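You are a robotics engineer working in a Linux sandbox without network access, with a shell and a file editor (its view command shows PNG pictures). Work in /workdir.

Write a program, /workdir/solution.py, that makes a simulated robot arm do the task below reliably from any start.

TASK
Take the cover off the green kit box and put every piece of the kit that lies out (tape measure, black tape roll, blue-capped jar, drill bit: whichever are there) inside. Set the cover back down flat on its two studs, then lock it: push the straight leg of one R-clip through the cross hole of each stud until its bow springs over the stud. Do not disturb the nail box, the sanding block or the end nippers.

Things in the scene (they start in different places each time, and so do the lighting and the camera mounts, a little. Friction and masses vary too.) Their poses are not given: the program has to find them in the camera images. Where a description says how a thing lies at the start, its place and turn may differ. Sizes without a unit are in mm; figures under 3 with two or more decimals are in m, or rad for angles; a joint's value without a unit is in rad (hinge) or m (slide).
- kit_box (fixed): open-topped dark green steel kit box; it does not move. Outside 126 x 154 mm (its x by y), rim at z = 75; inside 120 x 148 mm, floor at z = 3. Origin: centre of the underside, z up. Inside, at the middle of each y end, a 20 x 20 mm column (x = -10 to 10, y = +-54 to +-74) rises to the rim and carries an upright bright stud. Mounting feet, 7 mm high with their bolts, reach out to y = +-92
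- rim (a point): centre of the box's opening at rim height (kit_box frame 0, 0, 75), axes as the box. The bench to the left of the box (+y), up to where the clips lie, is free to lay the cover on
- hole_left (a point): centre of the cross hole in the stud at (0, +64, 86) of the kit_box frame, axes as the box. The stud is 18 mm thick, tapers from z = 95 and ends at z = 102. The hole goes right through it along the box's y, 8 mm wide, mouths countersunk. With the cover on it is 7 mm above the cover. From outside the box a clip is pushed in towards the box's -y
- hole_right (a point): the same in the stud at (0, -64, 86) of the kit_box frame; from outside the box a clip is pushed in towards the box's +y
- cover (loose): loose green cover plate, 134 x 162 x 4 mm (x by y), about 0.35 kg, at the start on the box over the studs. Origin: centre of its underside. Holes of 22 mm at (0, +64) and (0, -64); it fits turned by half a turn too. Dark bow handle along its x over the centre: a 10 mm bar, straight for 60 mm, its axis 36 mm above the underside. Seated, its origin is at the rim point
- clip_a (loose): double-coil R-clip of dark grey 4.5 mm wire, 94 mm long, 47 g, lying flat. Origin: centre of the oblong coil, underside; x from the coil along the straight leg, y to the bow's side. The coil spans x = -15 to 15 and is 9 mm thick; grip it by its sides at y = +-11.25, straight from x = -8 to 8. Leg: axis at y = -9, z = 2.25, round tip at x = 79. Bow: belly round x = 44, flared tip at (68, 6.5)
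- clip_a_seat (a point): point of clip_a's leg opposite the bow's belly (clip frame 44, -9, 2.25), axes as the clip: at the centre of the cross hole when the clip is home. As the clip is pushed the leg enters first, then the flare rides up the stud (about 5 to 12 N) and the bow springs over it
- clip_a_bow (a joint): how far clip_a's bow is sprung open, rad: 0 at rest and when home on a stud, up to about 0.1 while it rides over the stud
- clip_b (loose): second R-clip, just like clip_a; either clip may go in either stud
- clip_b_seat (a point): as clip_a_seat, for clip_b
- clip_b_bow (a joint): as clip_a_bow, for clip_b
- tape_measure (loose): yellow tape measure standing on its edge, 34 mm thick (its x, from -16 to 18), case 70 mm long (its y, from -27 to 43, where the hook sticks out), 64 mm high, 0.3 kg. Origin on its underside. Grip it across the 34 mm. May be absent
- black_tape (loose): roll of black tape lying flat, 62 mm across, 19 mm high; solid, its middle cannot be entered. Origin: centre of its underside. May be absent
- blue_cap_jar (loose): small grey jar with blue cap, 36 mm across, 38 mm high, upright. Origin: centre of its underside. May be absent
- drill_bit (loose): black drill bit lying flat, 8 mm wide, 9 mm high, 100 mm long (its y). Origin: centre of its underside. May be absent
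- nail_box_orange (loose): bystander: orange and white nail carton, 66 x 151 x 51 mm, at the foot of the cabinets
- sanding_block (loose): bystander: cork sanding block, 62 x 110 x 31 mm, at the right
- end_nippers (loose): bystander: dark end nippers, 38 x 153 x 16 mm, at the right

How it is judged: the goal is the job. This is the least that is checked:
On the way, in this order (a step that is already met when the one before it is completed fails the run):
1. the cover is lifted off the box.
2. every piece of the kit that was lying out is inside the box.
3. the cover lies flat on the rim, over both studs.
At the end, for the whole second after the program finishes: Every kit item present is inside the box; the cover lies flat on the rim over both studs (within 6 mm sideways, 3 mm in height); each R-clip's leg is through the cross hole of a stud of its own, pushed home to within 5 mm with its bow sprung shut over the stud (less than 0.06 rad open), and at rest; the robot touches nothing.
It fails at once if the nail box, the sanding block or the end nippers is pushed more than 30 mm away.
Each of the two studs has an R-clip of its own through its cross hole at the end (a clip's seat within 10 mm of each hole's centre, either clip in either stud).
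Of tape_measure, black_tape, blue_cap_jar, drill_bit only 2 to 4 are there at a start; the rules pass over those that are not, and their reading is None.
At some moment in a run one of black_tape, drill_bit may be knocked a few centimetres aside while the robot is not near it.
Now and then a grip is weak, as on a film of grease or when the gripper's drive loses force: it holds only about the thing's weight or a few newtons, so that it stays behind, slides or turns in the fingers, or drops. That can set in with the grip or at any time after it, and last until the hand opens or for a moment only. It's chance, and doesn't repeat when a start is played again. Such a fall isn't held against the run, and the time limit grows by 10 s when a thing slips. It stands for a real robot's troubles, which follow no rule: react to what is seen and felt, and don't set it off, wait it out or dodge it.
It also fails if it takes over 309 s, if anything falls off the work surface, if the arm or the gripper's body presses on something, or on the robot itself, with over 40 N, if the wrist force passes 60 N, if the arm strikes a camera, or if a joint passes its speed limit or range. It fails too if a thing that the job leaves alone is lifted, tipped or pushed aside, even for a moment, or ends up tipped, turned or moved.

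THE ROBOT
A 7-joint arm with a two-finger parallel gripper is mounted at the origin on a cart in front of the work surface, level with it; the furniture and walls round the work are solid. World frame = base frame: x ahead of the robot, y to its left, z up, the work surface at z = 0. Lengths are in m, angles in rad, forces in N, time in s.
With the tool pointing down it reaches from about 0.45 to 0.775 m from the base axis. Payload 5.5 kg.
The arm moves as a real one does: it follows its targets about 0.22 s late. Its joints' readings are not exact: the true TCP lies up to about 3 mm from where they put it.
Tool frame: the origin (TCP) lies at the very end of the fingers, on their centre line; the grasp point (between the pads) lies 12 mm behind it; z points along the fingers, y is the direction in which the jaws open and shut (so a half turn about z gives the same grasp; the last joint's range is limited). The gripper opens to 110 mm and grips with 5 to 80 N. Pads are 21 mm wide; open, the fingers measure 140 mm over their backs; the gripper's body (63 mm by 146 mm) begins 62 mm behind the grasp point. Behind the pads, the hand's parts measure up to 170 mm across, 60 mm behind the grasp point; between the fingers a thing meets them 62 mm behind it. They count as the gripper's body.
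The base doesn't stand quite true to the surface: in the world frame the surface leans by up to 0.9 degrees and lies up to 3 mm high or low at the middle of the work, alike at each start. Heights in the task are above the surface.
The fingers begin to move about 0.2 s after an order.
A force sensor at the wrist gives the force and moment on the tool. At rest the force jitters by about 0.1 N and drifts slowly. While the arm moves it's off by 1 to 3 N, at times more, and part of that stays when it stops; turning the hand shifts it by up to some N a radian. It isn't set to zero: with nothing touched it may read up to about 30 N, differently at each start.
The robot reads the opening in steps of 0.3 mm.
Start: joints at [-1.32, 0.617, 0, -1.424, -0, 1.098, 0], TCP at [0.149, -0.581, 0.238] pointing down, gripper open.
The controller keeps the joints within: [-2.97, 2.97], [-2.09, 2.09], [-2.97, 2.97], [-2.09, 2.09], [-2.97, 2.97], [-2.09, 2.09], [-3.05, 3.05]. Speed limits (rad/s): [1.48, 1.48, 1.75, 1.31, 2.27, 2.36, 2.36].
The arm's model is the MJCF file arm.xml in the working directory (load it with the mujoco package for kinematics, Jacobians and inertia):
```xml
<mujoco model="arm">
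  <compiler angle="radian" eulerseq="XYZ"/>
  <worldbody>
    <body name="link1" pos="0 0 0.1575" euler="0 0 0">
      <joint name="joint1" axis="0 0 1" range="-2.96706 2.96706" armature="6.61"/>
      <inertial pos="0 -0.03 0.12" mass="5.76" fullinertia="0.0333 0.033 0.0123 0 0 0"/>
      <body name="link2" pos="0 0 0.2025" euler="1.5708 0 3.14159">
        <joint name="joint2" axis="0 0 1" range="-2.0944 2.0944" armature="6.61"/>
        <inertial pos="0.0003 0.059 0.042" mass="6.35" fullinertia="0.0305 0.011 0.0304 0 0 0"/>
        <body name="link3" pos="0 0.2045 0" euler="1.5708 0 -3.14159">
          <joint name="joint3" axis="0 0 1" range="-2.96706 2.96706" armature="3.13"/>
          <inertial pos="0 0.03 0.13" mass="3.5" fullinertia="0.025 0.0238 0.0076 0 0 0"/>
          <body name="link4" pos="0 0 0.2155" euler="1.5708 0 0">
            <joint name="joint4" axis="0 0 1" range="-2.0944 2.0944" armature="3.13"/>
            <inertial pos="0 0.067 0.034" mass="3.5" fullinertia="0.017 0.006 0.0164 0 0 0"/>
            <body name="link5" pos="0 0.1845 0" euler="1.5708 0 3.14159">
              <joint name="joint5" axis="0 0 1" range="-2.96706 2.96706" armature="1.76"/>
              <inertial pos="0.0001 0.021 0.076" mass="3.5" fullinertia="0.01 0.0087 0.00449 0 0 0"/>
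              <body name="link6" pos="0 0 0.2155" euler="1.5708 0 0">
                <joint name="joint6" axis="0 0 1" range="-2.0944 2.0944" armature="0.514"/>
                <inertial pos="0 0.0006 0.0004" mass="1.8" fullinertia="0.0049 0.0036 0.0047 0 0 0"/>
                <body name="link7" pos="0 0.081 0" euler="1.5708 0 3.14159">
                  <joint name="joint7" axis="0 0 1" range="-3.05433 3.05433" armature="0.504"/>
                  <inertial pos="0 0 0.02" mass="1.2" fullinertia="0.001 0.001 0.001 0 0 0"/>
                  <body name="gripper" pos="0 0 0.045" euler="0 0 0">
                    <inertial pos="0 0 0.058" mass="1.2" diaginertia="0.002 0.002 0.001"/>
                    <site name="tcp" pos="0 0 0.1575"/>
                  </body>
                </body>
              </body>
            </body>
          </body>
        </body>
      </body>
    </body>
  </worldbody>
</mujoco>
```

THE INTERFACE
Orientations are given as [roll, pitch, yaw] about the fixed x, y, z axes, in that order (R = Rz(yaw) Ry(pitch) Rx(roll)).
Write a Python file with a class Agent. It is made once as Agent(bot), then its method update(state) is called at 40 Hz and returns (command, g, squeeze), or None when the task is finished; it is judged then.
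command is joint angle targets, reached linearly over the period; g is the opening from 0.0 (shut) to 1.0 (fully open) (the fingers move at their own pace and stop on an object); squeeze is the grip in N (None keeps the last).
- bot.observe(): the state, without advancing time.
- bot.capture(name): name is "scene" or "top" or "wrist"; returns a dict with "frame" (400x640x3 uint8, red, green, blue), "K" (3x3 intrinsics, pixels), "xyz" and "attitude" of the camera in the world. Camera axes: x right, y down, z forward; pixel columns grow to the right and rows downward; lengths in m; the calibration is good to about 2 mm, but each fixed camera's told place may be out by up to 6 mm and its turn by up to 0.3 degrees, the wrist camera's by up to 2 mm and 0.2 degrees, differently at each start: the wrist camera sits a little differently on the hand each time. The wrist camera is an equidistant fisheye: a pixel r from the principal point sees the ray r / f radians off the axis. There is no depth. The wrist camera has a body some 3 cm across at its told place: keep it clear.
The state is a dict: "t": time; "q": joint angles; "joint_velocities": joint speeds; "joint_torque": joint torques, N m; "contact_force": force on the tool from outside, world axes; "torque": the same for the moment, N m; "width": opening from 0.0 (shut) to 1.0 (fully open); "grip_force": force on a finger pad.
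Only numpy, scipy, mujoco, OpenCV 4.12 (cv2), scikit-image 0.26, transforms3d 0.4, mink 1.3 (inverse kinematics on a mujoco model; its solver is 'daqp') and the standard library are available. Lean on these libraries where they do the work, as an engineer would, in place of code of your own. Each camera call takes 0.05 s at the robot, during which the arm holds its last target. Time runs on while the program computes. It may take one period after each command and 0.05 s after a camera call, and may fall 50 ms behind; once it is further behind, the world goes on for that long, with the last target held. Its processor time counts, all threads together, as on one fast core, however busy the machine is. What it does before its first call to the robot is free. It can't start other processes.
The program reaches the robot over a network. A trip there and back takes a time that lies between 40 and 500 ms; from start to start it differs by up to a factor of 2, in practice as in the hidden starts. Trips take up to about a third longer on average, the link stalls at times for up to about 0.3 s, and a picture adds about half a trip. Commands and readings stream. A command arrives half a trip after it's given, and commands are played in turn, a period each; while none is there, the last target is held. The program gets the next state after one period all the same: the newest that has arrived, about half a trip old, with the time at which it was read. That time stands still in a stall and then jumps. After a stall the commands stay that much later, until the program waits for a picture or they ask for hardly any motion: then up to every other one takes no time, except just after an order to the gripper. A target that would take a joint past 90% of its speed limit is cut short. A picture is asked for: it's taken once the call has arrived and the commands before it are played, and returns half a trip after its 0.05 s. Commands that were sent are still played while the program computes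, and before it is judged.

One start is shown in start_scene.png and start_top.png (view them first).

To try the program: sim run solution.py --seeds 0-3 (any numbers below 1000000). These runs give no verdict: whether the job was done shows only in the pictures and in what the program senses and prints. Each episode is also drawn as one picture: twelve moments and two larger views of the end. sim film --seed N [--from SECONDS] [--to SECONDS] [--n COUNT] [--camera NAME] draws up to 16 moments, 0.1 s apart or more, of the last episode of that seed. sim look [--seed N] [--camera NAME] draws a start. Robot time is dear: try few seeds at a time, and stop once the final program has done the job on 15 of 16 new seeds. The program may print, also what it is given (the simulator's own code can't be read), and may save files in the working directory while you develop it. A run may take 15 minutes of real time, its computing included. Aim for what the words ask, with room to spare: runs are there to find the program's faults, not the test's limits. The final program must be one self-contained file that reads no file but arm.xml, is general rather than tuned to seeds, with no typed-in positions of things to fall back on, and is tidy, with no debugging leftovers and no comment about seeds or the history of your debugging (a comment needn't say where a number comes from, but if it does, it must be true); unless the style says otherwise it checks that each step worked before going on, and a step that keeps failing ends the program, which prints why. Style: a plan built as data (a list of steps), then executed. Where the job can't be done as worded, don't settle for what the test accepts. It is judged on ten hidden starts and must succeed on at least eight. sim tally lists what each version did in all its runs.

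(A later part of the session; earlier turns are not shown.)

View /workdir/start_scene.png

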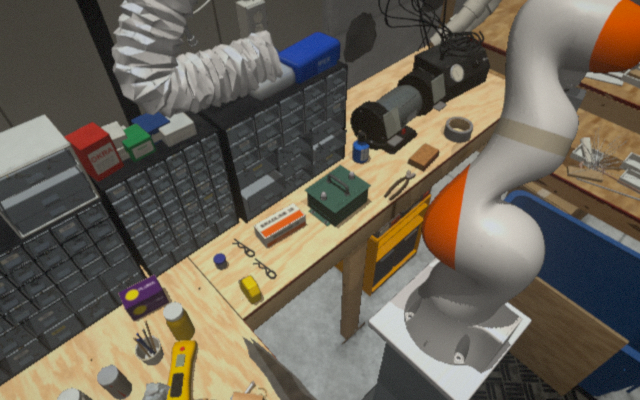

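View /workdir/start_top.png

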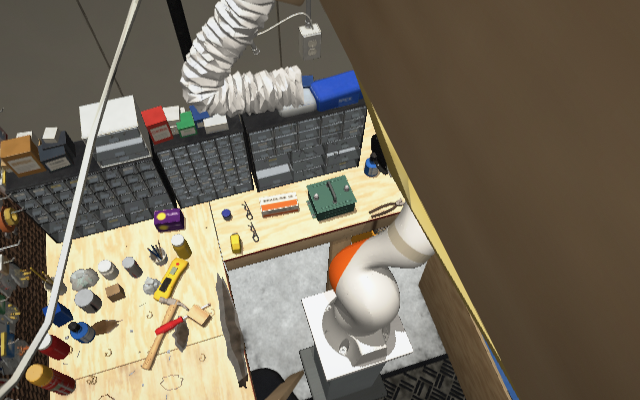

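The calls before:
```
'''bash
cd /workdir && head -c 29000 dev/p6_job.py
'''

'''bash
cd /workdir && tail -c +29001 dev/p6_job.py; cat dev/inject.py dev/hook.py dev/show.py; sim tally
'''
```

```text
# ---------------------------------------------------------------- the job

LOOKOUTS = [frame((0.47, -0.06, 0.20)), frame((0.475, 0.15, 0.19)), frame((0.475, 0.38, 0.19))]
WORK_AREA = (0.34, 0.645, -0.3, 0.56)
SEATED = frame((0, 0, RIM))
HOME = 4 * MM       # a clip this near to its seat is home


class Job:
    """What is known of the scene, and the actions that the plan's steps are made of."""

    def __init__(self, bot, arm):
        self.bot, self.arm = bot, arm
        self.bench = Bench()
        self.mount = np.eye(4)  # correction to the wrist camera's told pose
        self.box = None
        self.things = {}        # by name: what lies somewhere, as last seen or set down
        self.kit = set()        # the pieces that were found lying out
        self.packed = set()
        self.seen_in_box = set()
        self.locks = {}         # by side: the name of the clip in that stud
        self.load = None        # the name of what the hand holds, and the Thing in the hand's frame
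        self.picked_at = None
        self.last_clip = None

    # ---- knowing the scene

    def solids(self, *except_for):
        parts = [part for name, thing in self.things.items() if name not in except_for for part in thing.solids()]
        return parts + (BOX.solids(self.box) if self.box is not None and 'box' not in except_for else [])

    def heights(self, *except_for):
        return HeightMap(FURNITURE + self.solids(*except_for))

    def heights_round(self, name):
        """The height map of what stands higher than the ground that a thing lies on."""
        ground = self.things[name].pose[2, 3] + 2 * MM
        return HeightMap([part for part in FURNITURE + self.solids(name) if part[:, 2].max() > ground])

    def in_box_frame(self, point):
        return apply(np.linalg.inv(self.box), point)

    def over_box(self, point):
        return (np.abs(self.in_box_frame(point)[:2]) < (0.06, 0.074)).all()

    def ground(self, xy):
        """Height of the cover or the nail box where those lie, else of the box's floor or the bench."""
        for name, top in (('cover', COVER.corners), ('nail box', NAIL_BOX.extras[0])):
            if name in self.things:
                pose = self.things[name].pose
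                point = apply(np.linalg.inv(pose), (*xy[:2], pose[2, 3]))[:2]
                if (point > top.min(axis=0)[:2]).all() and (point < top.max(axis=0)[:2]).all():
                    return pose[2, 3] + top[:, 2].max()
        return self.box[2, 3] + 3 * MM if self.over_box((*xy[:2], 0)) else self.bench.height(xy)

    def look(self):
        yield from self.arm.settle()
        return View(self.bot.capture('wrist'), self.arm.pose, self.arm.width).corrected(self.mount)

    def look_at(self, point, height=0.11):
        """A picture from close above a point."""
        hand = frame((np.clip(point[0] - 0.05, 0.4, 0.535), point[1], point[2] + height))
        while not within_reach(hand) and hand[0, 3] < 0.5:
            hand[0, 3] += 5 * MM
        yield from self.travel(hand, opening=OPENING)
        return (yield from self.look())

    def masked(self, views, name):
        """The views without the pixels of whatever else is known to be there and is not ground to it."""
        unmasked = (name, 'cover', 'box', 'nail box') if name in CLIPS else (name, 'cover', 'box')
        parts = [FLOOR] + FURNITURE + self.solids(*unmasked) + [apply(self.box, STUDS[s].corners) for s in STUDS]
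        if 'cover' in self.things:
            parts.append(apply(self.things['cover'].pose, COVER.extras[0]))
        return [view.without(parts) for view in views]

    def spot(self, name, views, area=None):
        """Bring a thing's pose up to date from the views, searching `area` if it has moved. Returns whether it is seen."""
        views = self.masked(views, name)
        thing = self.things.get(name)
        if thing:
            pose = raised(thing.pose, self.ground(thing.pose[:2, 3]) - thing.pose[2, 3])
            pose, support = fit(views, thing.shape, pose, freedom_of(thing.shape), (6, 4, 3))
            if support > 0.7:
                thing.pose = pose
                return True
        thing = area and find(views, SHAPES[name], area, self.ground)
        if thing:
            self.things[name] = thing
        return bool(thing)

    def cover_guesses(self, view):
        """Poses to start the cover's fit from: where it was, lying flat, then leaning after a fall."""
        if 'cover' in self.things:
            yield self.things['cover'].pose
        area = around(view.centre - (0.06, 0, 0), 0.1)
        for level in (RIM, 0):
            yield search(view, COVER, area, level)[1]
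        rough = search(view, COVER, area, RIM / 2)[1]
        rough = frame(rough[:3, 3], wrap(heading(rough), np.pi))
        for (rise, roll), aside in itertools.product([(0, -28), (0.02, -50), (0.05, -10), (0.05, 10), (-0.02, -10)],
                                                     (0, 0.025, -0.025, 0.05)):
            yield shifted(rough, (0, aside, rise)) @ frame(roll=roll * DEG)

    def spot_cover(self, view):
        """Bring the cover's pose up to date. Returns whether it is seen."""
        best, best_support = None, GOOD_FIT
        for guess in self.cover_guesses(view):
            pose, support = fit([view], COVER, guess, freedom_of(COVER, 10 * MM, 0.1), (20, 14, 9, 5, 3, 3))
            if support > best_support:
                best, best_support = pose, support
            if best_support > 0.8:
                break
        if best is not None:
            self.things['cover'] = Thing(COVER, best @ frame(yaw=np.pi * (abs(heading(best)) > np.pi / 2)))
        return best is not None

    def cover_is_seated(self):
        offset = np.linalg.inv(self.box @ SEATED) @ self.things['cover'].pose
        return np.linalg.norm(offset[:2, 3]) < 4 * MM and abs(offset[2, 3]) < 2.5 * MM and tilt(offset) < 2.5 * DEG

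    def locate(self, name):
        """Look closely at a thing and its neighbours; if it is not where it was, search the bench."""
        for attempt in range(2):
            if name in self.things:
                middle = middle_of(self.things[name].shape, self.things[name].pose)
                view = yield from self.look_at(middle, 0.12 if name == 'cover' else 0.10)
                if self.spot_cover(view) if name == 'cover' else self.spot(name, [view], around(middle, 0.07)):
                    self.spot_neighbours(name, view)
                    return True
            if attempt or not (yield from self.search_bench(name)):
                return False

    def spot_neighbours(self, name, view):
        for other in [*KIT, *CLIPS]:
            if other != name and other in self.things and other not in self.packed and other not in self.locks.values():
                thing = self.things[other]
                middle = middle_of(thing.shape, thing.pose)
                near = np.linalg.norm((middle - self.things[name].pose[:3, 3])[:2]) < 0.17
                if near and view.share_seen(apply(thing.pose, thing.shape.underside)) > 0.7:
                    self.spot(other, [view], around(middle, 0.06))

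    def search_bench(self, name):
        lookouts = sorted(LOOKOUTS, key=lambda pose: abs(pose[1, 3] - self.arm.pose[1, 3]))
        self.things.pop(name, None)
        for lookout in lookouts:
            yield from self.travel(lookout, opening=OPENING)
            view = yield from self.look()
            if name == 'cover':
                found = self.spot_cover(view)
            else:
                found = self.spot(name, [view], (*WORK_AREA[:2], lookout[1, 3] - 0.22, min(lookout[1, 3] + 0.2, WORK_AREA[3])))
                for other in ('cover', 'nail box'):
                    if not found and name in CLIPS and other in self.things:
                        found = self.spot(name, [view], around(self.things[other].pose[:2, 3], 0.08))
            if found:
                return True
        return False

    # ---- moving things

    def travel(self, goal, above=0.0, opening=None):
        """Rise clear, set the opening, and go to over `goal`, at least `above` higher than it."""
        arm = self.arm
        points = hand_points(arm.width)
        if opening is not None:
            points = np.vstack([points, hand_points(opening), hand_points((opening + arm.width) / 2)])
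        if self.load:
            sagging = raised(self.load[1].pose, -10 * MM)
            points = np.vstack([points, apply(sagging, self.load[1].shape.underside)])
        start, end = coordinates(arm.pose), coordinates(goal)
        heights = self.heights()
        for inward in np.array([0, 15, -15, 30, -30, 50, 75, 100]) * MM:
            hands = np.array([pose_between(start, end, share, inward) for share in np.linspace(0, 1, 31)])
            placed = apply(hands, points)
            cruise = max((hands[:, 2, 3] + heights.lift(placed, 12 * MM)).max(), 0.03)
            hands[:, 2, 3] = np.linspace(max(start[2], cruise), max(end[2] + above, cruise), len(hands))
            gaps = cabinet_gap(hands, placed)
            if within_reach(hands[1:-1]).all() and gaps.min() > min(gaps[0], gaps[-1], 10 * MM) - 0.5 * MM:
                break
        else:
            raise StepFailed('there is no free path')
        yield from arm.move(hands[0], 0.2)
        if opening is not None:
            arm.opening = opening
        yield from arm.move(hands[-1], inward=inward)
        if opening is not None:
            yield from arm.open(opening)

    def grasps_for(self, name):
        """The grasps of a thing that has just been located, after nudging it free if it is hemmed in."""
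        for nudges_left in (2, 1, 0):
            thing, heights = self.things[name], self.heights_round(name)
            grasps = choose_grasps(thing, heights)
            easy = grasps and (grasps[0].cost < EASY_GRASP or name not in CLIPS)
            on_bench = thing.pose[2, 3] < self.bench.height(thing.pose[:2, 3]) + 2 * MM
            stroke = choose_nudge(thing, heights) if nudges_left and on_bench and not easy else None
            if stroke is None:
                break
            yield from self.nudge(thing, *stroke)
            if not (yield from self.locate(name)):
                raise StepFailed(f'{name} is not seen after the nudge')
        if not grasps:
            raise Blocked(f'there is no room to grip {name}')
        return grasps

    def nudge(self, thing, start, end, after):
        arm = self.arm
        yield from self.travel(start, opening=0.0)
        yield from arm.move(raised(start, 4 * MM), 0.15)
        if (yield from arm.lower_until_touch(4 * MM, 1.2 * MM, 2.0)) is not None:
            yield from arm.move(raised(arm.pose, 1 * MM))
        stroke = (end - start)[:3, 3]
        yield from arm.move(shifted(arm.pose, stroke), 0.04, limit=8)
        yield from arm.move(shifted(arm.pose, -3 * MM * stroke / np.linalg.norm(stroke)))
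        thing.pose = after

    def pick(self, name, grasp):
        arm, thing = self.arm, self.things[name]
        yield from self.travel(grasp.hand, opening=grasp.opening)
        if thing.shape.grip_heights[0] > 3 * MM:
            yield from arm.move(raised(grasp.hand, 4 * MM), 0.15)
            yield from arm.move(grasp.hand, 0.02)
            yield from arm.settle()
        else:
            yield from self.feel_ground(thing, grasp.hand)
        yield from arm.grip(thing.shape.grip_width, thing.shape.squeeze, (1.5 if name in CLIPS else 3) * MM)
        in_hand = np.linalg.inv(arm.pose) @ thing.pose
        in_hand[1, 3] = 0.0
        self.load, self.picked_at = (name, Thing(thing.shape, in_hand)), arm.pose
        del self.things[name]

    def feel_ground(self, thing, hand):
        """Come down to a grasp of a flat thing, taking its height from where the finger tips touch."""
        arm, place = self.arm, thing.pose[:3, 3]
        touching = raised(hand, -thing.shape.grip_heights[0])
        on_bench = abs(place[2] - self.bench.height(place)) < 2 * MM
        doubt = 1.2 * MM + (2.5 * self.bench.doubt(place) if on_bench else 3 * MM)
        yield from arm.move(raised(touching, doubt + 3 * MM), 0.15)
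        yield from arm.move(raised(touching, doubt), 0.015)
        touched = yield from arm.lower_until_touch(2 * doubt + 1 * MM, 0.8 * MM, 2.0)
        if touched is None:
            raise StepFailed('the finger tips have not found the ground')
        error = touched[2, 3] - touching[2, 3]
        thing.pose = raised(thing.pose, error)
        if on_bench and abs(error) < 2.5 * MM:
            self.bench.note(thing.pose[:3, 3], 0.3 * MM)
        arm.aim(raised(hand, error))
        yield from arm.wait(0.25)

    def release(self, gap=RELEASE_GAP):
        name, held = self.load
        self.things[name], self.load = Thing(held.shape, self.arm.measured @ held.pose), None
        yield from self.arm.open(self.arm.width + 2 * gap)

    def set_down(self, hand):
        """Bring the load to just over its place, or until it meets something, and let go."""
        arm = self.arm
        yield from self.travel(hand, 20 * MM)
        yield from arm.move(raised(hand, 20 * MM), 0.12, limit=12)
        yield from arm.lower_until_touch(19 * MM, 20 * MM, 4.0)
        yield from self.release()

    def set_aside(self):
        name, held = self.load
        _, _, hand = rest_on_bench(held.shape, held.pose, self.box, self.bench.height, self.heights())
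        if hand is None:
            raise StepFailed(f'there is no free place on the bench for the {name}')
        yield from self.set_down(hand)

    def recover(self):
        """After a failed try: lay down what is held, or note where it was let go, and free the hand."""
        arm = self.arm
        try:
            if self.load and arm.least_width is not None:
                if self.load[0] in CLIPS and self.picked_at is not None and np.linalg.norm((arm.pose - self.picked_at)[:2, 3]) < MM:
                    yield from arm.move(raised(self.picked_at, 1 * MM), 0.03)
                else:
                    yield from self.set_aside()
        except StepFailed as why:
            print(f'  while laying it down: {why}')
        if self.load:
            yield from self.release()
            yield from arm.wait(0.5)
        elif arm.opening == 0:
            yield from arm.open(arm.width + 2 * RELEASE_GAP)

    # ---- the plan's steps

    def survey(self):
        self.things, self.mount, views = {}, np.eye(4), []
        for lookout in LOOKOUTS:
            yield from self.travel(lookout)
            views.append((yield from self.look()))
        shift = mount_shift(views)
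        nails = find([views[1].corrected(shift)], [NAIL_BOX], (0.45, 0.635, 0, 0.35), self.bench.height)
        if not nails:
            raise StepFailed('the nail box is not seen')
        self.mount = mount_turn([view.corrected(shift) for view in views[1:]], nails) @ shift
        views = [view.corrected(self.mount) for view in views]
        nails.pose = frame(nails.pose[:3, 3], wrap(heading(nails.pose), np.pi))
        nails.pose = fit(views[1:], NAIL_BOX, nails.pose, freedom_of(NAIL_BOX, 3 * MM))[0]
        self.things['nail box'] = nails
        if not self.spot_cover(views[0]):
            raise StepFailed('the cover is not seen')
        cover = self.things['cover'].pose
        studs = Shape('steel', [stud.corners for stud in STUDS.values()])
        self.box, support = fit(views[:1], studs, frame(cover[:3, 3] - (0, 0, RIM), heading(cover)),
                                (2 * MM, 2 * MM, 0, 0, 0, 0.03), (6, 4, 3))
        if support < GOOD_FIT:
            raise StepFailed('the studs are not seen')
        self.bench.note(self.box[:3, 3], 0.8 * MM)
        bare = views[0].without(FURNITURE + self.solids())
        nippers = dark_patch(bare, (BENCH_EDGE + 0.005, 0.52, -0.36, self.box[1, 3]), 18 * MM)
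        if nippers is not None:
            self.things['nippers'] = Thing(Shape('dark', [nippers]), np.eye(4))
        area = (*WORK_AREA[:2], self.box[1, 3] + 0.14, WORK_AREA[3])
        for name in ('tape measure', 'tape roll', 'jar', *CLIPS, 'drill bit'):
            masked = self.masked(views[:0:-1], name)
            thing = find(masked, SHAPES[name][:1], area, self.bench.height)
            if thing:
                self.things[name] = thing
            if name in CLIPS:
                if not thing:
                    raise StepFailed('two clips are not seen')
                self.bench.note(fit(masked, CLIP, thing.pose, freedom_of(CLIP, 5 * MM), (4, 3))[0][:3, 3], 1.0 * MM)
        self.kit = set(KIT) & set(self.things)
        print('  lying out:', ', '.join(sorted(self.kit)))

    def locate_cover(self):
        if not (yield from self.locate('cover')):
            raise StepFailed('the cover is not seen')

    def pick_cover(self):
        cover = self.things['cover']
        if tilt(cover.pose) < 2.5 * DEG:
            cover.pose = frame(cover.pose[:3, 3], heading(cover.pose))
        # The bar is round: the hand stays upright about it, and grips less deep when the plate leans.
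        bar = coordinates(cover.pose @ frame((0, 0, 36 * MM)))
        cover.pose = frame(bar[:3], *bar[3:5]) @ frame((0, 0, -36 * MM))
        less_deep = 9 * MM * (abs(bar[5]) > 8 * DEG)
        grasps = choose_grasps(Thing(COVER, raised(cover.pose, less_deep)), self.heights('cover'))
        if not grasps:
            raise StepFailed("the cover's handle cannot be reached")
        yield from self.pick('cover', grasps[0])
        yield from self.arm.move(raised(self.arm.pose, 42 * MM + 4 * less_deep), 0.06, limit=20)

    def measure_cover(self):
        """Fit the held cover anew, however it has swung about its bar."""
        view, held = (yield from self.look()), self.load[1]
        bar = frame((0, 0, 36 * MM))
        for roll in np.array([0, -12, 12, -25, 25]) * DEG:
            guess = view.hand @ held.pose @ bar @ frame(roll=roll) @ np.linalg.inv(bar)
            pose, support = fit([view], COVER, guess, freedom_of(COVER, 8 * MM, 0.08), (20, 14, 9, 5, 3, 3))
            if support > 0.7:
                held.pose = np.linalg.inv(view.hand) @ pose
                return
        raise StepFailed('the cover does not hang in the jaws as it should')

    def take_cover_off(self):
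        yield from self.locate_cover()
        yield from self.pick_cover()
        yield from self.measure_cover()
        yield from self.set_aside()
        view = yield from self.look_at(self.things['cover'].pose[:3, 3], 0.12)
        if not self.spot_cover(view):
            raise StepFailed('the cover is not seen on the bench')
        cover = self.things['cover'].pose
        if tilt(cover) > 6 * DEG or cover[2, 3] > 15 * MM:
            raise StepFailed('the cover does not lie flat on the bench')

    def pack(self, name):
        if name not in self.kit or name in self.packed:
            return
        let_go_over_box = name in self.things and self.over_box(self.things[name].pose[:3, 3])
        if let_go_over_box and (yield from self.spot_in_box(name)):
            if self.lies_well(name):
                self.packed.add(name)
                return
        elif not (yield from self.locate(name)):
            if not ((yield from self.spot_in_box(name)) or let_go_over_box):
                raise StepFailed(f'the {name} is not seen')
            self.packed.add(name)
            return
        grasps = yield from self.grasps_for(name)
        thing, heights = self.things[name], self.heights(name)
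        best_cost, best, target = np.inf, grasps[0], None
        for grasp in grasps[:16]:
            if grasp.cost + 1.5 > best_cost:
                break
            in_hand = np.linalg.inv(grasp.hand) @ thing.pose
            cost, pose, hand = rest_in_box(thing.shape, in_hand, self.box, heights, self.must_leave_room(thing))
            if grasp.cost + cost < best_cost:
                best_cost, best, target = grasp.cost + cost, grasp, (pose, hand)
        yield from self.pick(name, best)
        if target is None:
            yield from self.set_aside()
            raise StepFailed(f'the {name} had to be laid aside for a better grip')
        yield from self.set_down(target[1])
        self.things[name].pose = target[0]
        # It was in the jaws until they opened inside the box, so it is there even if it is hidden.
        if (yield from self.spot_in_box(name)) and not self.lies_well(name):
            raise StepFailed(f'the {name} lies badly in the box')
        self.packed.add(name)

    def spot_in_box(self, name):
        """Look into the box and bring a thing's pose up to date. Returns whether it is seen."""
        view = yield from self.look_at(self.box[:3, 3], 0.13)
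        taller = [other for other in self.packed & set(self.things) if self.things[other].shape.height > 0.03]
        view = view.without([part for other in taller for part in self.things[other].solids()]
                            + [apply(self.box, stud.corners) for stud in STUDS.values()])
        thing = self.things.get(name)
        if thing:
            pose, support = fit([view], thing.shape, thing.pose, freedom_of(thing.shape, 2 * MM, 0.03))
            if support > GOOD_FIT:
                thing.pose = pose
                self.seen_in_box.add(name)
                return True
        for rise in (3 * MM, 22 * MM):
            thing = find([view], KIT[name], around(self.box[:2, 3], 0.07), lambda xy: self.box[2, 3] + rise)
            if thing and self.over_box(thing.pose[:3, 3]):
                self.things[name] = thing
                self.seen_in_box.add(name)
                return True
        return False

    def pack_leftovers(self):
        """Look over the cleared bench for pieces that were hidden at first or are not seen in the box."""
        unseen = [name for name in KIT if name not in self.seen_in_box]
        if not unseen:
            return
        yield from self.travel(LOOKOUTS[-1], opening=OPENING)
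        view = yield from self.look()
        for name in unseen:
            shapes = KIT[name] if name in self.kit else KIT[name][:1]
            thing = find(self.masked([view], name), shapes, (*WORK_AREA[:2], 0.1, WORK_AREA[3]), self.ground)
            if thing:
                self.things[name] = thing
                self.kit.add(name)
                self.packed.discard(name)
        for name in unseen:
            yield from self.pack(name)

    def must_leave_room(self, thing):
        """The tape roll fits beside the standing tape measure only if that is right at one end of the box."""
        return thing.shape is TAPE_MEASURE and 'tape roll' in self.kit - self.packed

    def lies_well(self, name):
        """Whether a thing in the box is below the rim and leaves room for what is still to come."""
        thing = self.things[name]
        below_rim = self.in_box_frame(np.vstack(thing.solids()))[:, 2].max() < RIM - 1 * MM
        in_the_way = self.must_leave_room(thing) and abs(self.in_box_frame(thing.pose[:3, 3])[1]) < 26 * MM
        return below_rim and not in_the_way

    def put_cover_on(self):
        arm = self.arm
        yield from self.locate_cover()
        if self.cover_is_seated():
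            return
        yield from self.pick_cover()
        held = self.load[1]
        seated = min((self.box @ SEATED @ frame(yaw=turn) for turn in (0, np.pi)),
                     key=lambda pose: abs(heading(pose @ np.linalg.inv(held.pose))))
        yield from self.travel(seated @ np.linalg.inv(held.pose), 38 * MM)
        yield from self.measure_cover()
        hand = seated @ np.linalg.inv(held.pose)
        if tilt(hand) > 20 * DEG or cabinet_gap(hand, apply(hand, hand_points(0.03))) < 4 * MM:
            raise StepFailed('the cover has turned in the jaws')
        yield from arm.move(raised(hand, 32 * MM), 0.05)
        touched = yield from arm.lower_until_touch(31 * MM, 15 * MM, 6.0)
        if touched is not None and touched[2, 3] - hand[2, 3] > 6 * MM:
            raise StepFailed('the cover has caught on a stud')
        yield from arm.settle()
        yield from self.release(6 * MM)
        view = yield from self.look_at(self.box[:3, 3] + (0, 0, RIM), 0.12)
        if not (self.spot_cover(view) and self.cover_is_seated()):
            raise StepFailed('the cover does not lie flat over the studs')

    def hole(self, side):
        """A stud's cross hole, with x the way a clip is pushed in from outside."""
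        return self.box @ frame((0, side * STUD_Y, HOLE_HEIGHT), -side * np.pi / 2)

    def hand_for(self, hole, depth, roll, offset=(0, 0)):
        """The hand's pose that puts the centre of the held clip's leg end `depth` past the hole's centre."""
        held = self.load[1]
        leg_end = held.pose @ frame(LEG_AXIS[held.shape] + LEG_END)
        return hole @ frame((depth, *offset), roll=roll) @ np.linalg.inv(leg_end)

    def roll_for(self, side):
        """The least turn about the leg that keeps the hand clear of the cabinets all through a push."""
        points = hand_points(35 * MM)
        for roll in np.arange(0, 31, 3) * DEG * side:
            hands = np.array([self.hand_for(self.hole(side), depth, roll) for depth in (-24 * MM, 34 * MM)])
            if cabinet_gap(hands, apply(hands, points)).min() > 8 * MM:
                return roll
        raise StepFailed('the stud is too near the cabinets')

    def sight_hole(self, side, view):
        stud = STUDS[side]
        clip = self.load[1]
        pose, support = fit([view.without(clip.shape.solids(view.hand @ clip.pose))], stud, self.box, (3 * MM, 3 * MM, 0, 0, 0, 0))
        if support < GOOD_FIT:
            raise StepFailed('the stud is not seen')
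        return shifted(self.hole(side), (pose - self.box)[:3, 3])

    def measure_clip(self, side, view, sprung=False):
        """Fit the held clip anew. Returns how far it has moved in the jaws."""
        held = self.load[1]
        view = view.without([apply(self.box, STUDS[side].corners)])
        shape, turn = (WITHOUT_BOW[held.shape], 0) if sprung else (held.shape, 0.1)
        pose, support = fit([view], shape, view.hand @ held.pose, (5 * MM, 5 * MM, 0, 0, 0, turn), (14, 8, 4, 3, 3))
        if support < 0.65:
            raise StepFailed('the clip does not lie in the jaws as it should')
        before, held.pose = held.pose, np.linalg.inv(view.hand) @ pose
        return np.linalg.norm((held.pose - before)[:3, 3])

    def spot_in_hole(self, side, name, shorts):
        """Look for a clip hanging in a stud. Returns how far it is short of home, or None."""
        hand = self.hole(side) @ frame((-50 * MM, 0, 40 * MM))
        hand[0, 3] += min(cabinet_gap(hand, apply(hand, hand_points(0.05))) - 12 * MM, 0)
        yield from self.travel(hand, opening=0.05)
        view = (yield from self.look()).without([apply(self.box, STUDS[side].corners)])
        found = find_in_hole(view, self.things[name].shape, self.hole(side), shorts)
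        if found is None:
            return None
        self.things[name].pose = found[0]
        return found[1]

    def pull_out(self, side, name):
        """Draw a clip that hangs in a stud back out, and lay it on the bench."""
        arm, clip = self.arm, self.things[name]
        coil, way = apply(clip.pose, (0, 0, 4.5 * MM)), clip.pose[:3, 0]
        hands = [frame(coil, heading(clip.pose), roll=side * roll * DEG) @ frame((0, 0, -10 * MM)) for roll in range(0, 31, 5)]
        hands = [hand for hand in hands if cabinet_gap(hand, apply(hand, hand_points(0.04))) > 12 * MM]
        if not hands:
            raise StepFailed('the hanging clip cannot be reached')
        yield from self.travel(hands[0] @ frame((0, 0, 25 * MM)), opening=0.04)
        yield from arm.move(hands[0] @ frame((0, 0, 25 * MM)), 0.1)
        yield from arm.move(hands[0], 0.05, limit=10)
        yield from arm.settle()
        yield from arm.grip(CLIP.grip_width - 1 * MM, CLIP.squeeze)
        self.load, self.picked_at = (name, Thing(clip.shape, frame((0, 0, -2 * MM)))), None
        del self.things[name]
        yield from arm.move(shifted(arm.pose, -50 * MM * way), 0.025)
        yield from self.set_aside()

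    def lock(self, side):
        arm = self.arm
        free = [name for name in CLIPS if name not in self.locks.values()]
        name = self.last_clip if self.last_clip in free else min(free, key=lambda name: self.things[name].pose[0, 3])
        self.last_clip = name
        if name in self.things and np.linalg.norm((self.things[name].pose - self.hole(side))[:3, 3]) < 0.1:
            short = yield from self.spot_in_hole(side, name, np.arange(0, 43, 6) * MM)
            if short is not None and abs(short) < HOME:
                self.locks[side] = name
                return
            if short is not None:
                yield from self.pull_out(side, name)
        if not (yield from self.locate(name)):
            raise StepFailed(f'{name} is not seen')
        grasps = yield from self.grasps_for(name)
        yield from self.pick(name, grasps[0])
        yield from arm.move(rais
```

```text
ed(arm.pose, 20 * MM), 0.08)
        self.measure_clip(side, (yield from self.look()))

        roll = self.roll_for(side)
        hover = self.hand_for(self.hole(side), -24 * MM, roll, (0, 6 * MM))
        yield from self.travel(hover)
        yield from arm.move(hover, 0.1)
        view = yield from self.look()
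        if self.measure_clip(side, view) > 5 * MM:
            raise StepFailed('the clip has slid in the jaws')
        hole = yield from self.feel_hole_height(self.sight_hole(side, view), roll)
        try:
            hole = yield from self.enter_hole(hole, roll)
            yield from self.push_home(side, hole, roll)
        except Dropped:
            raise
        except StepFailed:
            back = (self.hand_for(hole, -24 * MM, roll) - arm.pose)[:3, 3] @ hole[:3, 0]
            yield from arm.move(shifted(arm.pose, back * hole[:3, 0]), 0.03, limit=np.inf)
            raise
        yield from self.release(4 * MM)
        yield from arm.move(arm.pose @ frame((0, 0, 20 * MM)), 0.1)
        short = yield from self.spot_in_hole(side, name, [0.0])
        if short is None or abs(short) > HOME:
            raise StepFailed('the clip is not home')
        print(f'  the clip is {abs(short) / MM:.1f} mm from home')
        self.locks[side] = name

    def feel_hole_height(self, hole, roll):
        """Touch the cover with the leg's end, just in front of the stud: the hole is 7 mm above it."""
        arm = self.arm
        expected = self.hand_for(hole, -14 * MM, roll, (0, -4.75 * MM))
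        yield from arm.move(raised(expected, 10 * MM), 0.05)
        yield from arm.move(raised(expected, 3 * MM), 0.02)
        touched = yield from arm.lower_until_touch(7 * MM, 1.5 * MM, 0.8)
        if touched is None:
            raise StepFailed("the clip's leg has not found the cover")
        return raised(hole, touched[2, 3] - expected[2, 3])

    def enter_hole(self, hole, roll):
        """Feed the leg's end into the hole, trying round about if it butts on the stud."""
        arm, way = self.arm, hole[:3, 0]
        for offset in np.array([(0, 0), (0, -2), (0, 2), (2, 0), (-2, 0)]) * MM:
            yield from arm.move(self.hand_for(hole, -13 * MM, roll, offset), 0.02)
            yield from arm.settle()
            unloaded = arm.force
            butted = yield from arm.creep(way, 9 * MM, 3 * MM, lambda: (unloaded - arm.force) @ way > 5)
            if butted is None:
                return hole @ frame((0, *offset))
            yield from arm.move(shifted(butted, -5 * MM * way), 0.03, limit=np.inf)
        raise StepFailed('the leg does not enter the hole')

    def push_home(self, side, hole, roll):
        """Push in stages, checking after each that the clip has gone along with the hand."""
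        arm, way = self.arm, hole[:3, 0]
        unloaded, slid = arm.force, 0.0
        for short in (19 * MM, 11 * MM, -0.7 * MM):
            goal = self.hand_for(hole, (LEG_END - LEG_SEAT)[0] - short, roll)
            distance = (goal - arm.pose)[:3, 3] @ way
            if (yield from arm.creep(way, distance, 10 * MM, lambda: np.linalg.norm(arm.force - unloaded) > 28)) is not None:
                raise StepFailed('the clip has jammed')
            if short > 0:
                slid += self.measure_clip(side, (yield from self.look()), sprung=True)
                if slid > 3.5 * MM:
                    raise StepFailed('the clip has slid in the jaws')
        yield from arm.settle()

    def withdraw(self):
        yield from self.travel(LOOKOUTS[0])
        yield from self.arm.settle()


@dataclass(frozen=True)
class Step:
    title: str
    action: object          # a method of Job
    arguments: tuple = ()
    tries: int = 5
    may_wait: bool = False  # whether it can be left until the other such steps are done


PLAN = [
    Step('survey the bench', Job.survey, tries=2),
    Step('take the cover off', Job.take_cover_off),
    *[Step(f'pack the {name}', Job.pack, (name,), may_wait=True) for name in KIT],
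    Step('pack what is left', Job.pack_leftovers),
    Step('put the cover on', Job.put_cover_on),
    Step('lock the right stud', Job.lock, (-1,)),
    Step('lock the left stud', Job.lock, (1,)),
    Step('withdraw', Job.withdraw, tries=1),
]


class Agent:
    def __init__(self, bot):
        self.arm = Arm()
        self.job = Job(bot, self.arm)
        self.run = self.execute(PLAN)

    def execute(self, plan):
        steps = list(plan)
        while steps:
            step = steps.pop(0)
            self.report(step.title)
            for _ in range(step.tries):
                try:
                    yield from step.action(self.job, *step.arguments)
                    break
                except StepFailed as why:
                    self.report(f'  failed: {why}')
                    others = sum(other.may_wait for other in steps)
                    if isinstance(why, Blocked) and step.may_wait and others:
                        steps.insert(others, replace(step, may_wait=False))
                        break
                    yield from self.job.recover()
            else:
                self.report(f'stopped: could not {step.title}')
                return
        self.report('done: the kit is packed and locked')

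    def report(self, text):
        print(f"{self.arm.state['t']:5.1f} s  {text}")

    def update(self, state):
        self.arm.read(state)
        try:
            next(self.run)
        except StopIteration:
            return None
        return self.arm.command()


# ---- test-only faults
_up2=Agent.update; ST=dict(n=0,weak=None)
def up2(self,st):
    r=_up2(self,st); J=self.job
    if r is None: return r
    if J.load is None: ST['weak']=None
    if FAULTS and J.load and J.arm.least_width and ST['n']==0:
        name,cond,kind=FAULTS[0]
        p=J.in_box_frame(J.arm.pose[:3,3])*1e3
        if J.load[0].startswith(name) and cond(p,J):
            FAULTS.pop(0); print('%5.1f s  INJECT'%st['t'],name,kind,p.round())
            if kind=='drop': ST['n']=16; ST['g']=st['width']+.15
            else: ST['weak']=kind
    if ST['n']: ST['n']-=1; return r[0],min(ST['g'],1),r[2]
    if ST['weak']: return r[0],r[1],ST['weak']
    return r
Agent.update=up2
def keep(*words): PLAN[:]=[s for s in PLAN if any(w in s.title for w in words)]


# ---- development hooks
import pickle, time, traceback, os
LOG=[]; SHOTS=[]; EV=[]; TAG='%d'%(time.time()*1000%1e8)
def _f(T): return '%s yaw %.1f rp %s'%((T[:3,3]*1e3).round(1),heading(T)/DEG,(Rotation.from_matrix(T[:3,:3]).as_euler('xyz')[:2]/DEG).round(1))
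np.set_printoptions(suppress=True)
_look=Job.look
def look(self):
    yield from self.arm.settle()
    shot=self.bot.capture('wrist')
    SHOTS.append(dict(shot=shot,hand=self.arm.pose,width=self.arm.width,err=self.mount,t=self.arm.state['t'],box=self.box,fits=[],
        things={k:v.solids() for k,v in self.things.items()}))
    return View(shot,self.arm.pose,self.arm.width).corrected(self.mount)
Job.look=look
_fit=fit
def fit(views,shape,pose,*a,**k):
    r=_fit(views,shape,pose,*a,**k)
    if SHOTS: SHOTS[-1]['fits'].append((shape.colour,shape.parts,r[0].copy(),r[1]))
    return r
_mc=Job.measure_clip
def mc(self,*a,**k):
    r=_mc(self,*a,**k); EV.append('%.1f in hand %s'%(self.arm.state['t'],_f(self.load[1].pose))); return r
Job.measure_clip=mc
_mv=Job.measure_cover
def mv(self):
    yield from _mv(self); EV.append('%.1f in hand %s'%(self.arm.state['t'],_f(self.load[1].pose)))
Job.measure_cover=mv
_fh=Job.feel_hole_height
def fh(self,hole,roll):
    r=yield from _fh(self,hole,roll); EV.append('%.1f touch %.2f roll %.0f'%(self.arm.state['t'],(r-hole)[2,3]*1e3,roll/DEG)); return r
Job.feel_hole_height=fh
_pick=Job.pick
def pick(self,name,g):
    EV.append('%.1f pick %s cost %.1f %s open %.0f'%(self.arm.state['t'],name,g.cost,_f(g.hand),g.opening*1e3))
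    yield from _pick(self,name,g); EV.append('%.1f   at z %.1f width %.1f bench %s'%(self.arm.state['t'],self.arm.pose[2,3]*1e3,self.arm.width*1e3,(self.bench.plane*1e3).round(1)))
Job.pick=pick
_rel=Job.release
def rel(self,*a):
    EV.append('%.1f release %s %s'%(self.arm.state['t'],self.load[0],_f(np.linalg.inv(self.box)@self.arm.pose@self.load[1].pose))); yield from _rel(self,*a)
Job.release=rel
_up=Agent.update
def dump(self):
    pickle.dump(dict(log=LOG,shots=SHOTS,ev=EV),open('data/run_%s.pkl'%TAG,'wb'))
def up(self,st):
    try: r=_up(self,st)
    except Exception: traceback.print_exc(); print(traceback.format_exc()); r=None
    LOG.append((st,self.arm.pose.copy(),self.arm.opening))
    if r is None: dump(self); print('TAG',TAG,'mount',_f(self.job.mount),'box',_f(self.job.box) if self.job.box is not None else None)
    elif len(LOG)%400==0: dump(self)
    return r
Agent.update=up
exec(open('dev/lib.py').read()); from plot import plot
f=sorted(glob.glob('data/run_*%s*'%(sys.argv[1] if sys.argv[1]!='-' else '')))[-1]; D=pickle.load(open(f,'rb'))
t0,t1=(float(sys.argv[2]),float(sys.argv[3])) if len(sys.argv)>3 else (0,999)
print('\n'.join(e for e in D['ev'] if t0<=float(e.split()[0])<=t1)); ims=[]
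for s in D['shots']:
    if not t0<=s['t']<=t1: continue
    v=View(s['shot'],s['hand'],s['width']).corrected(s['err']); im=draw(v,[],1)
    for col,parts,T,q in s['fits'][-4:]:
        P,_=outline(v,[apply(T,p) for p in parts])
        for u in v.project(P): cv2.circle(im,(int(round(u[0])),int(round(u[1]))),0,(0,0,255) if q>.6 else (255,0,255),-1)
    im=im[40:460,190:810].copy(); cv2.putText(im,'%.1f '%s['t']+' '.join('%s %.2f'%(c,q) for c,_,_,q in s['fits'][-4:]),(5,412),0,.5,(0,255,255)); ims.append(im)
if ims: tile(ims[:15],3,'pics/r.png')
if ims[15:]: tile(ims[15:30],3,'pics/r3.png')
L=[l for l in D['log'] if t0<=l[0]['t']<=t1]; t=[l[0]['t'] for l in L]; F=np.array([l[0]['contact_force'] for l in L]); M=np.array([l[0]['torque'] for l in L]); P=np.array([fk(l[0]['q'])[:3,3] for l in L])
plot([('F',t,F-F[0]),('M',t,M-M[0]),('xyz',t,(P-P[0]*(1,1,0))*1e3),('w,grip',t,[(l[0]['width']*110,l[0]['grip_force']) for l in L])],'pics/r2.png')
version 1, dev/probe0.py: 8 runs, on seeds 0-7; peak wrist force 0 N, highest fall 0 mm, largest shift of a thing to be left alone 0 mm
version 2, dev/probe1.py: 2 runs, on seeds 0-1; peak wrist force 2 N, highest fall 0 mm, largest shift of a thing to be left alone 0 mm
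version 3, dev/probe2.py: 4 runs, on seeds 4-7; peak wrist force 3 N, highest fall 0 mm, largest shift of a thing to be left alone 0 mm
version 4, dev/probe3.py: 2 runs, on seeds 1,7; peak wrist force 47 N, highest fall 0 mm, largest shift of a thing to be left alone 0 mm
version 5, dev/sol_dev.py: 1 runs, on seeds 1; peak wrist force 2 N, highest fall 0 mm, largest shift of a thing to be left alone 0 mm
version 6, dev/sol_dev.py: 1 runs, on seeds 1; peak wrist force 86 N, highest fall 0 mm, largest shift of a thing to be left alone 0 mm
version 7, dev/sol_dev.py: 3 runs, on seeds 0-1,7; peak wrist force 60 N, highest fall 5 mm, largest shift of a thing to be left alone 0 mm
version 8, dev/sol_dev.py: 4 runs, on seeds 0,2-3,6; peak wrist force 23 N, highest fall 4 mm, largest shift of a thing to be left alone 0 mm
version 9, dev/test_fall.py: 1 runs, on seeds 4; peak wrist force 10 N, highest fall 68 mm, largest shift of a thing to be left alone 1 mm
version 10, dev/test_cover.py: 1 runs, on seeds 5; peak wrist force 4 N, highest fall 746 mm, largest shift of a thing to be left alone 0 mm
version 11, dev/test_hang.py: 1 runs, on seeds 7; peak wrist force 12 N, highest fall 4 mm, largest shift of a thing to be left alone 0 mm
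version 12, dev/test_items.py: 1 runs, on seeds 1; peak wrist force 33 N, highest fall 98 mm, largest shift of a thing to be left alone 2 mm
The program as it stands hasn't run.
```

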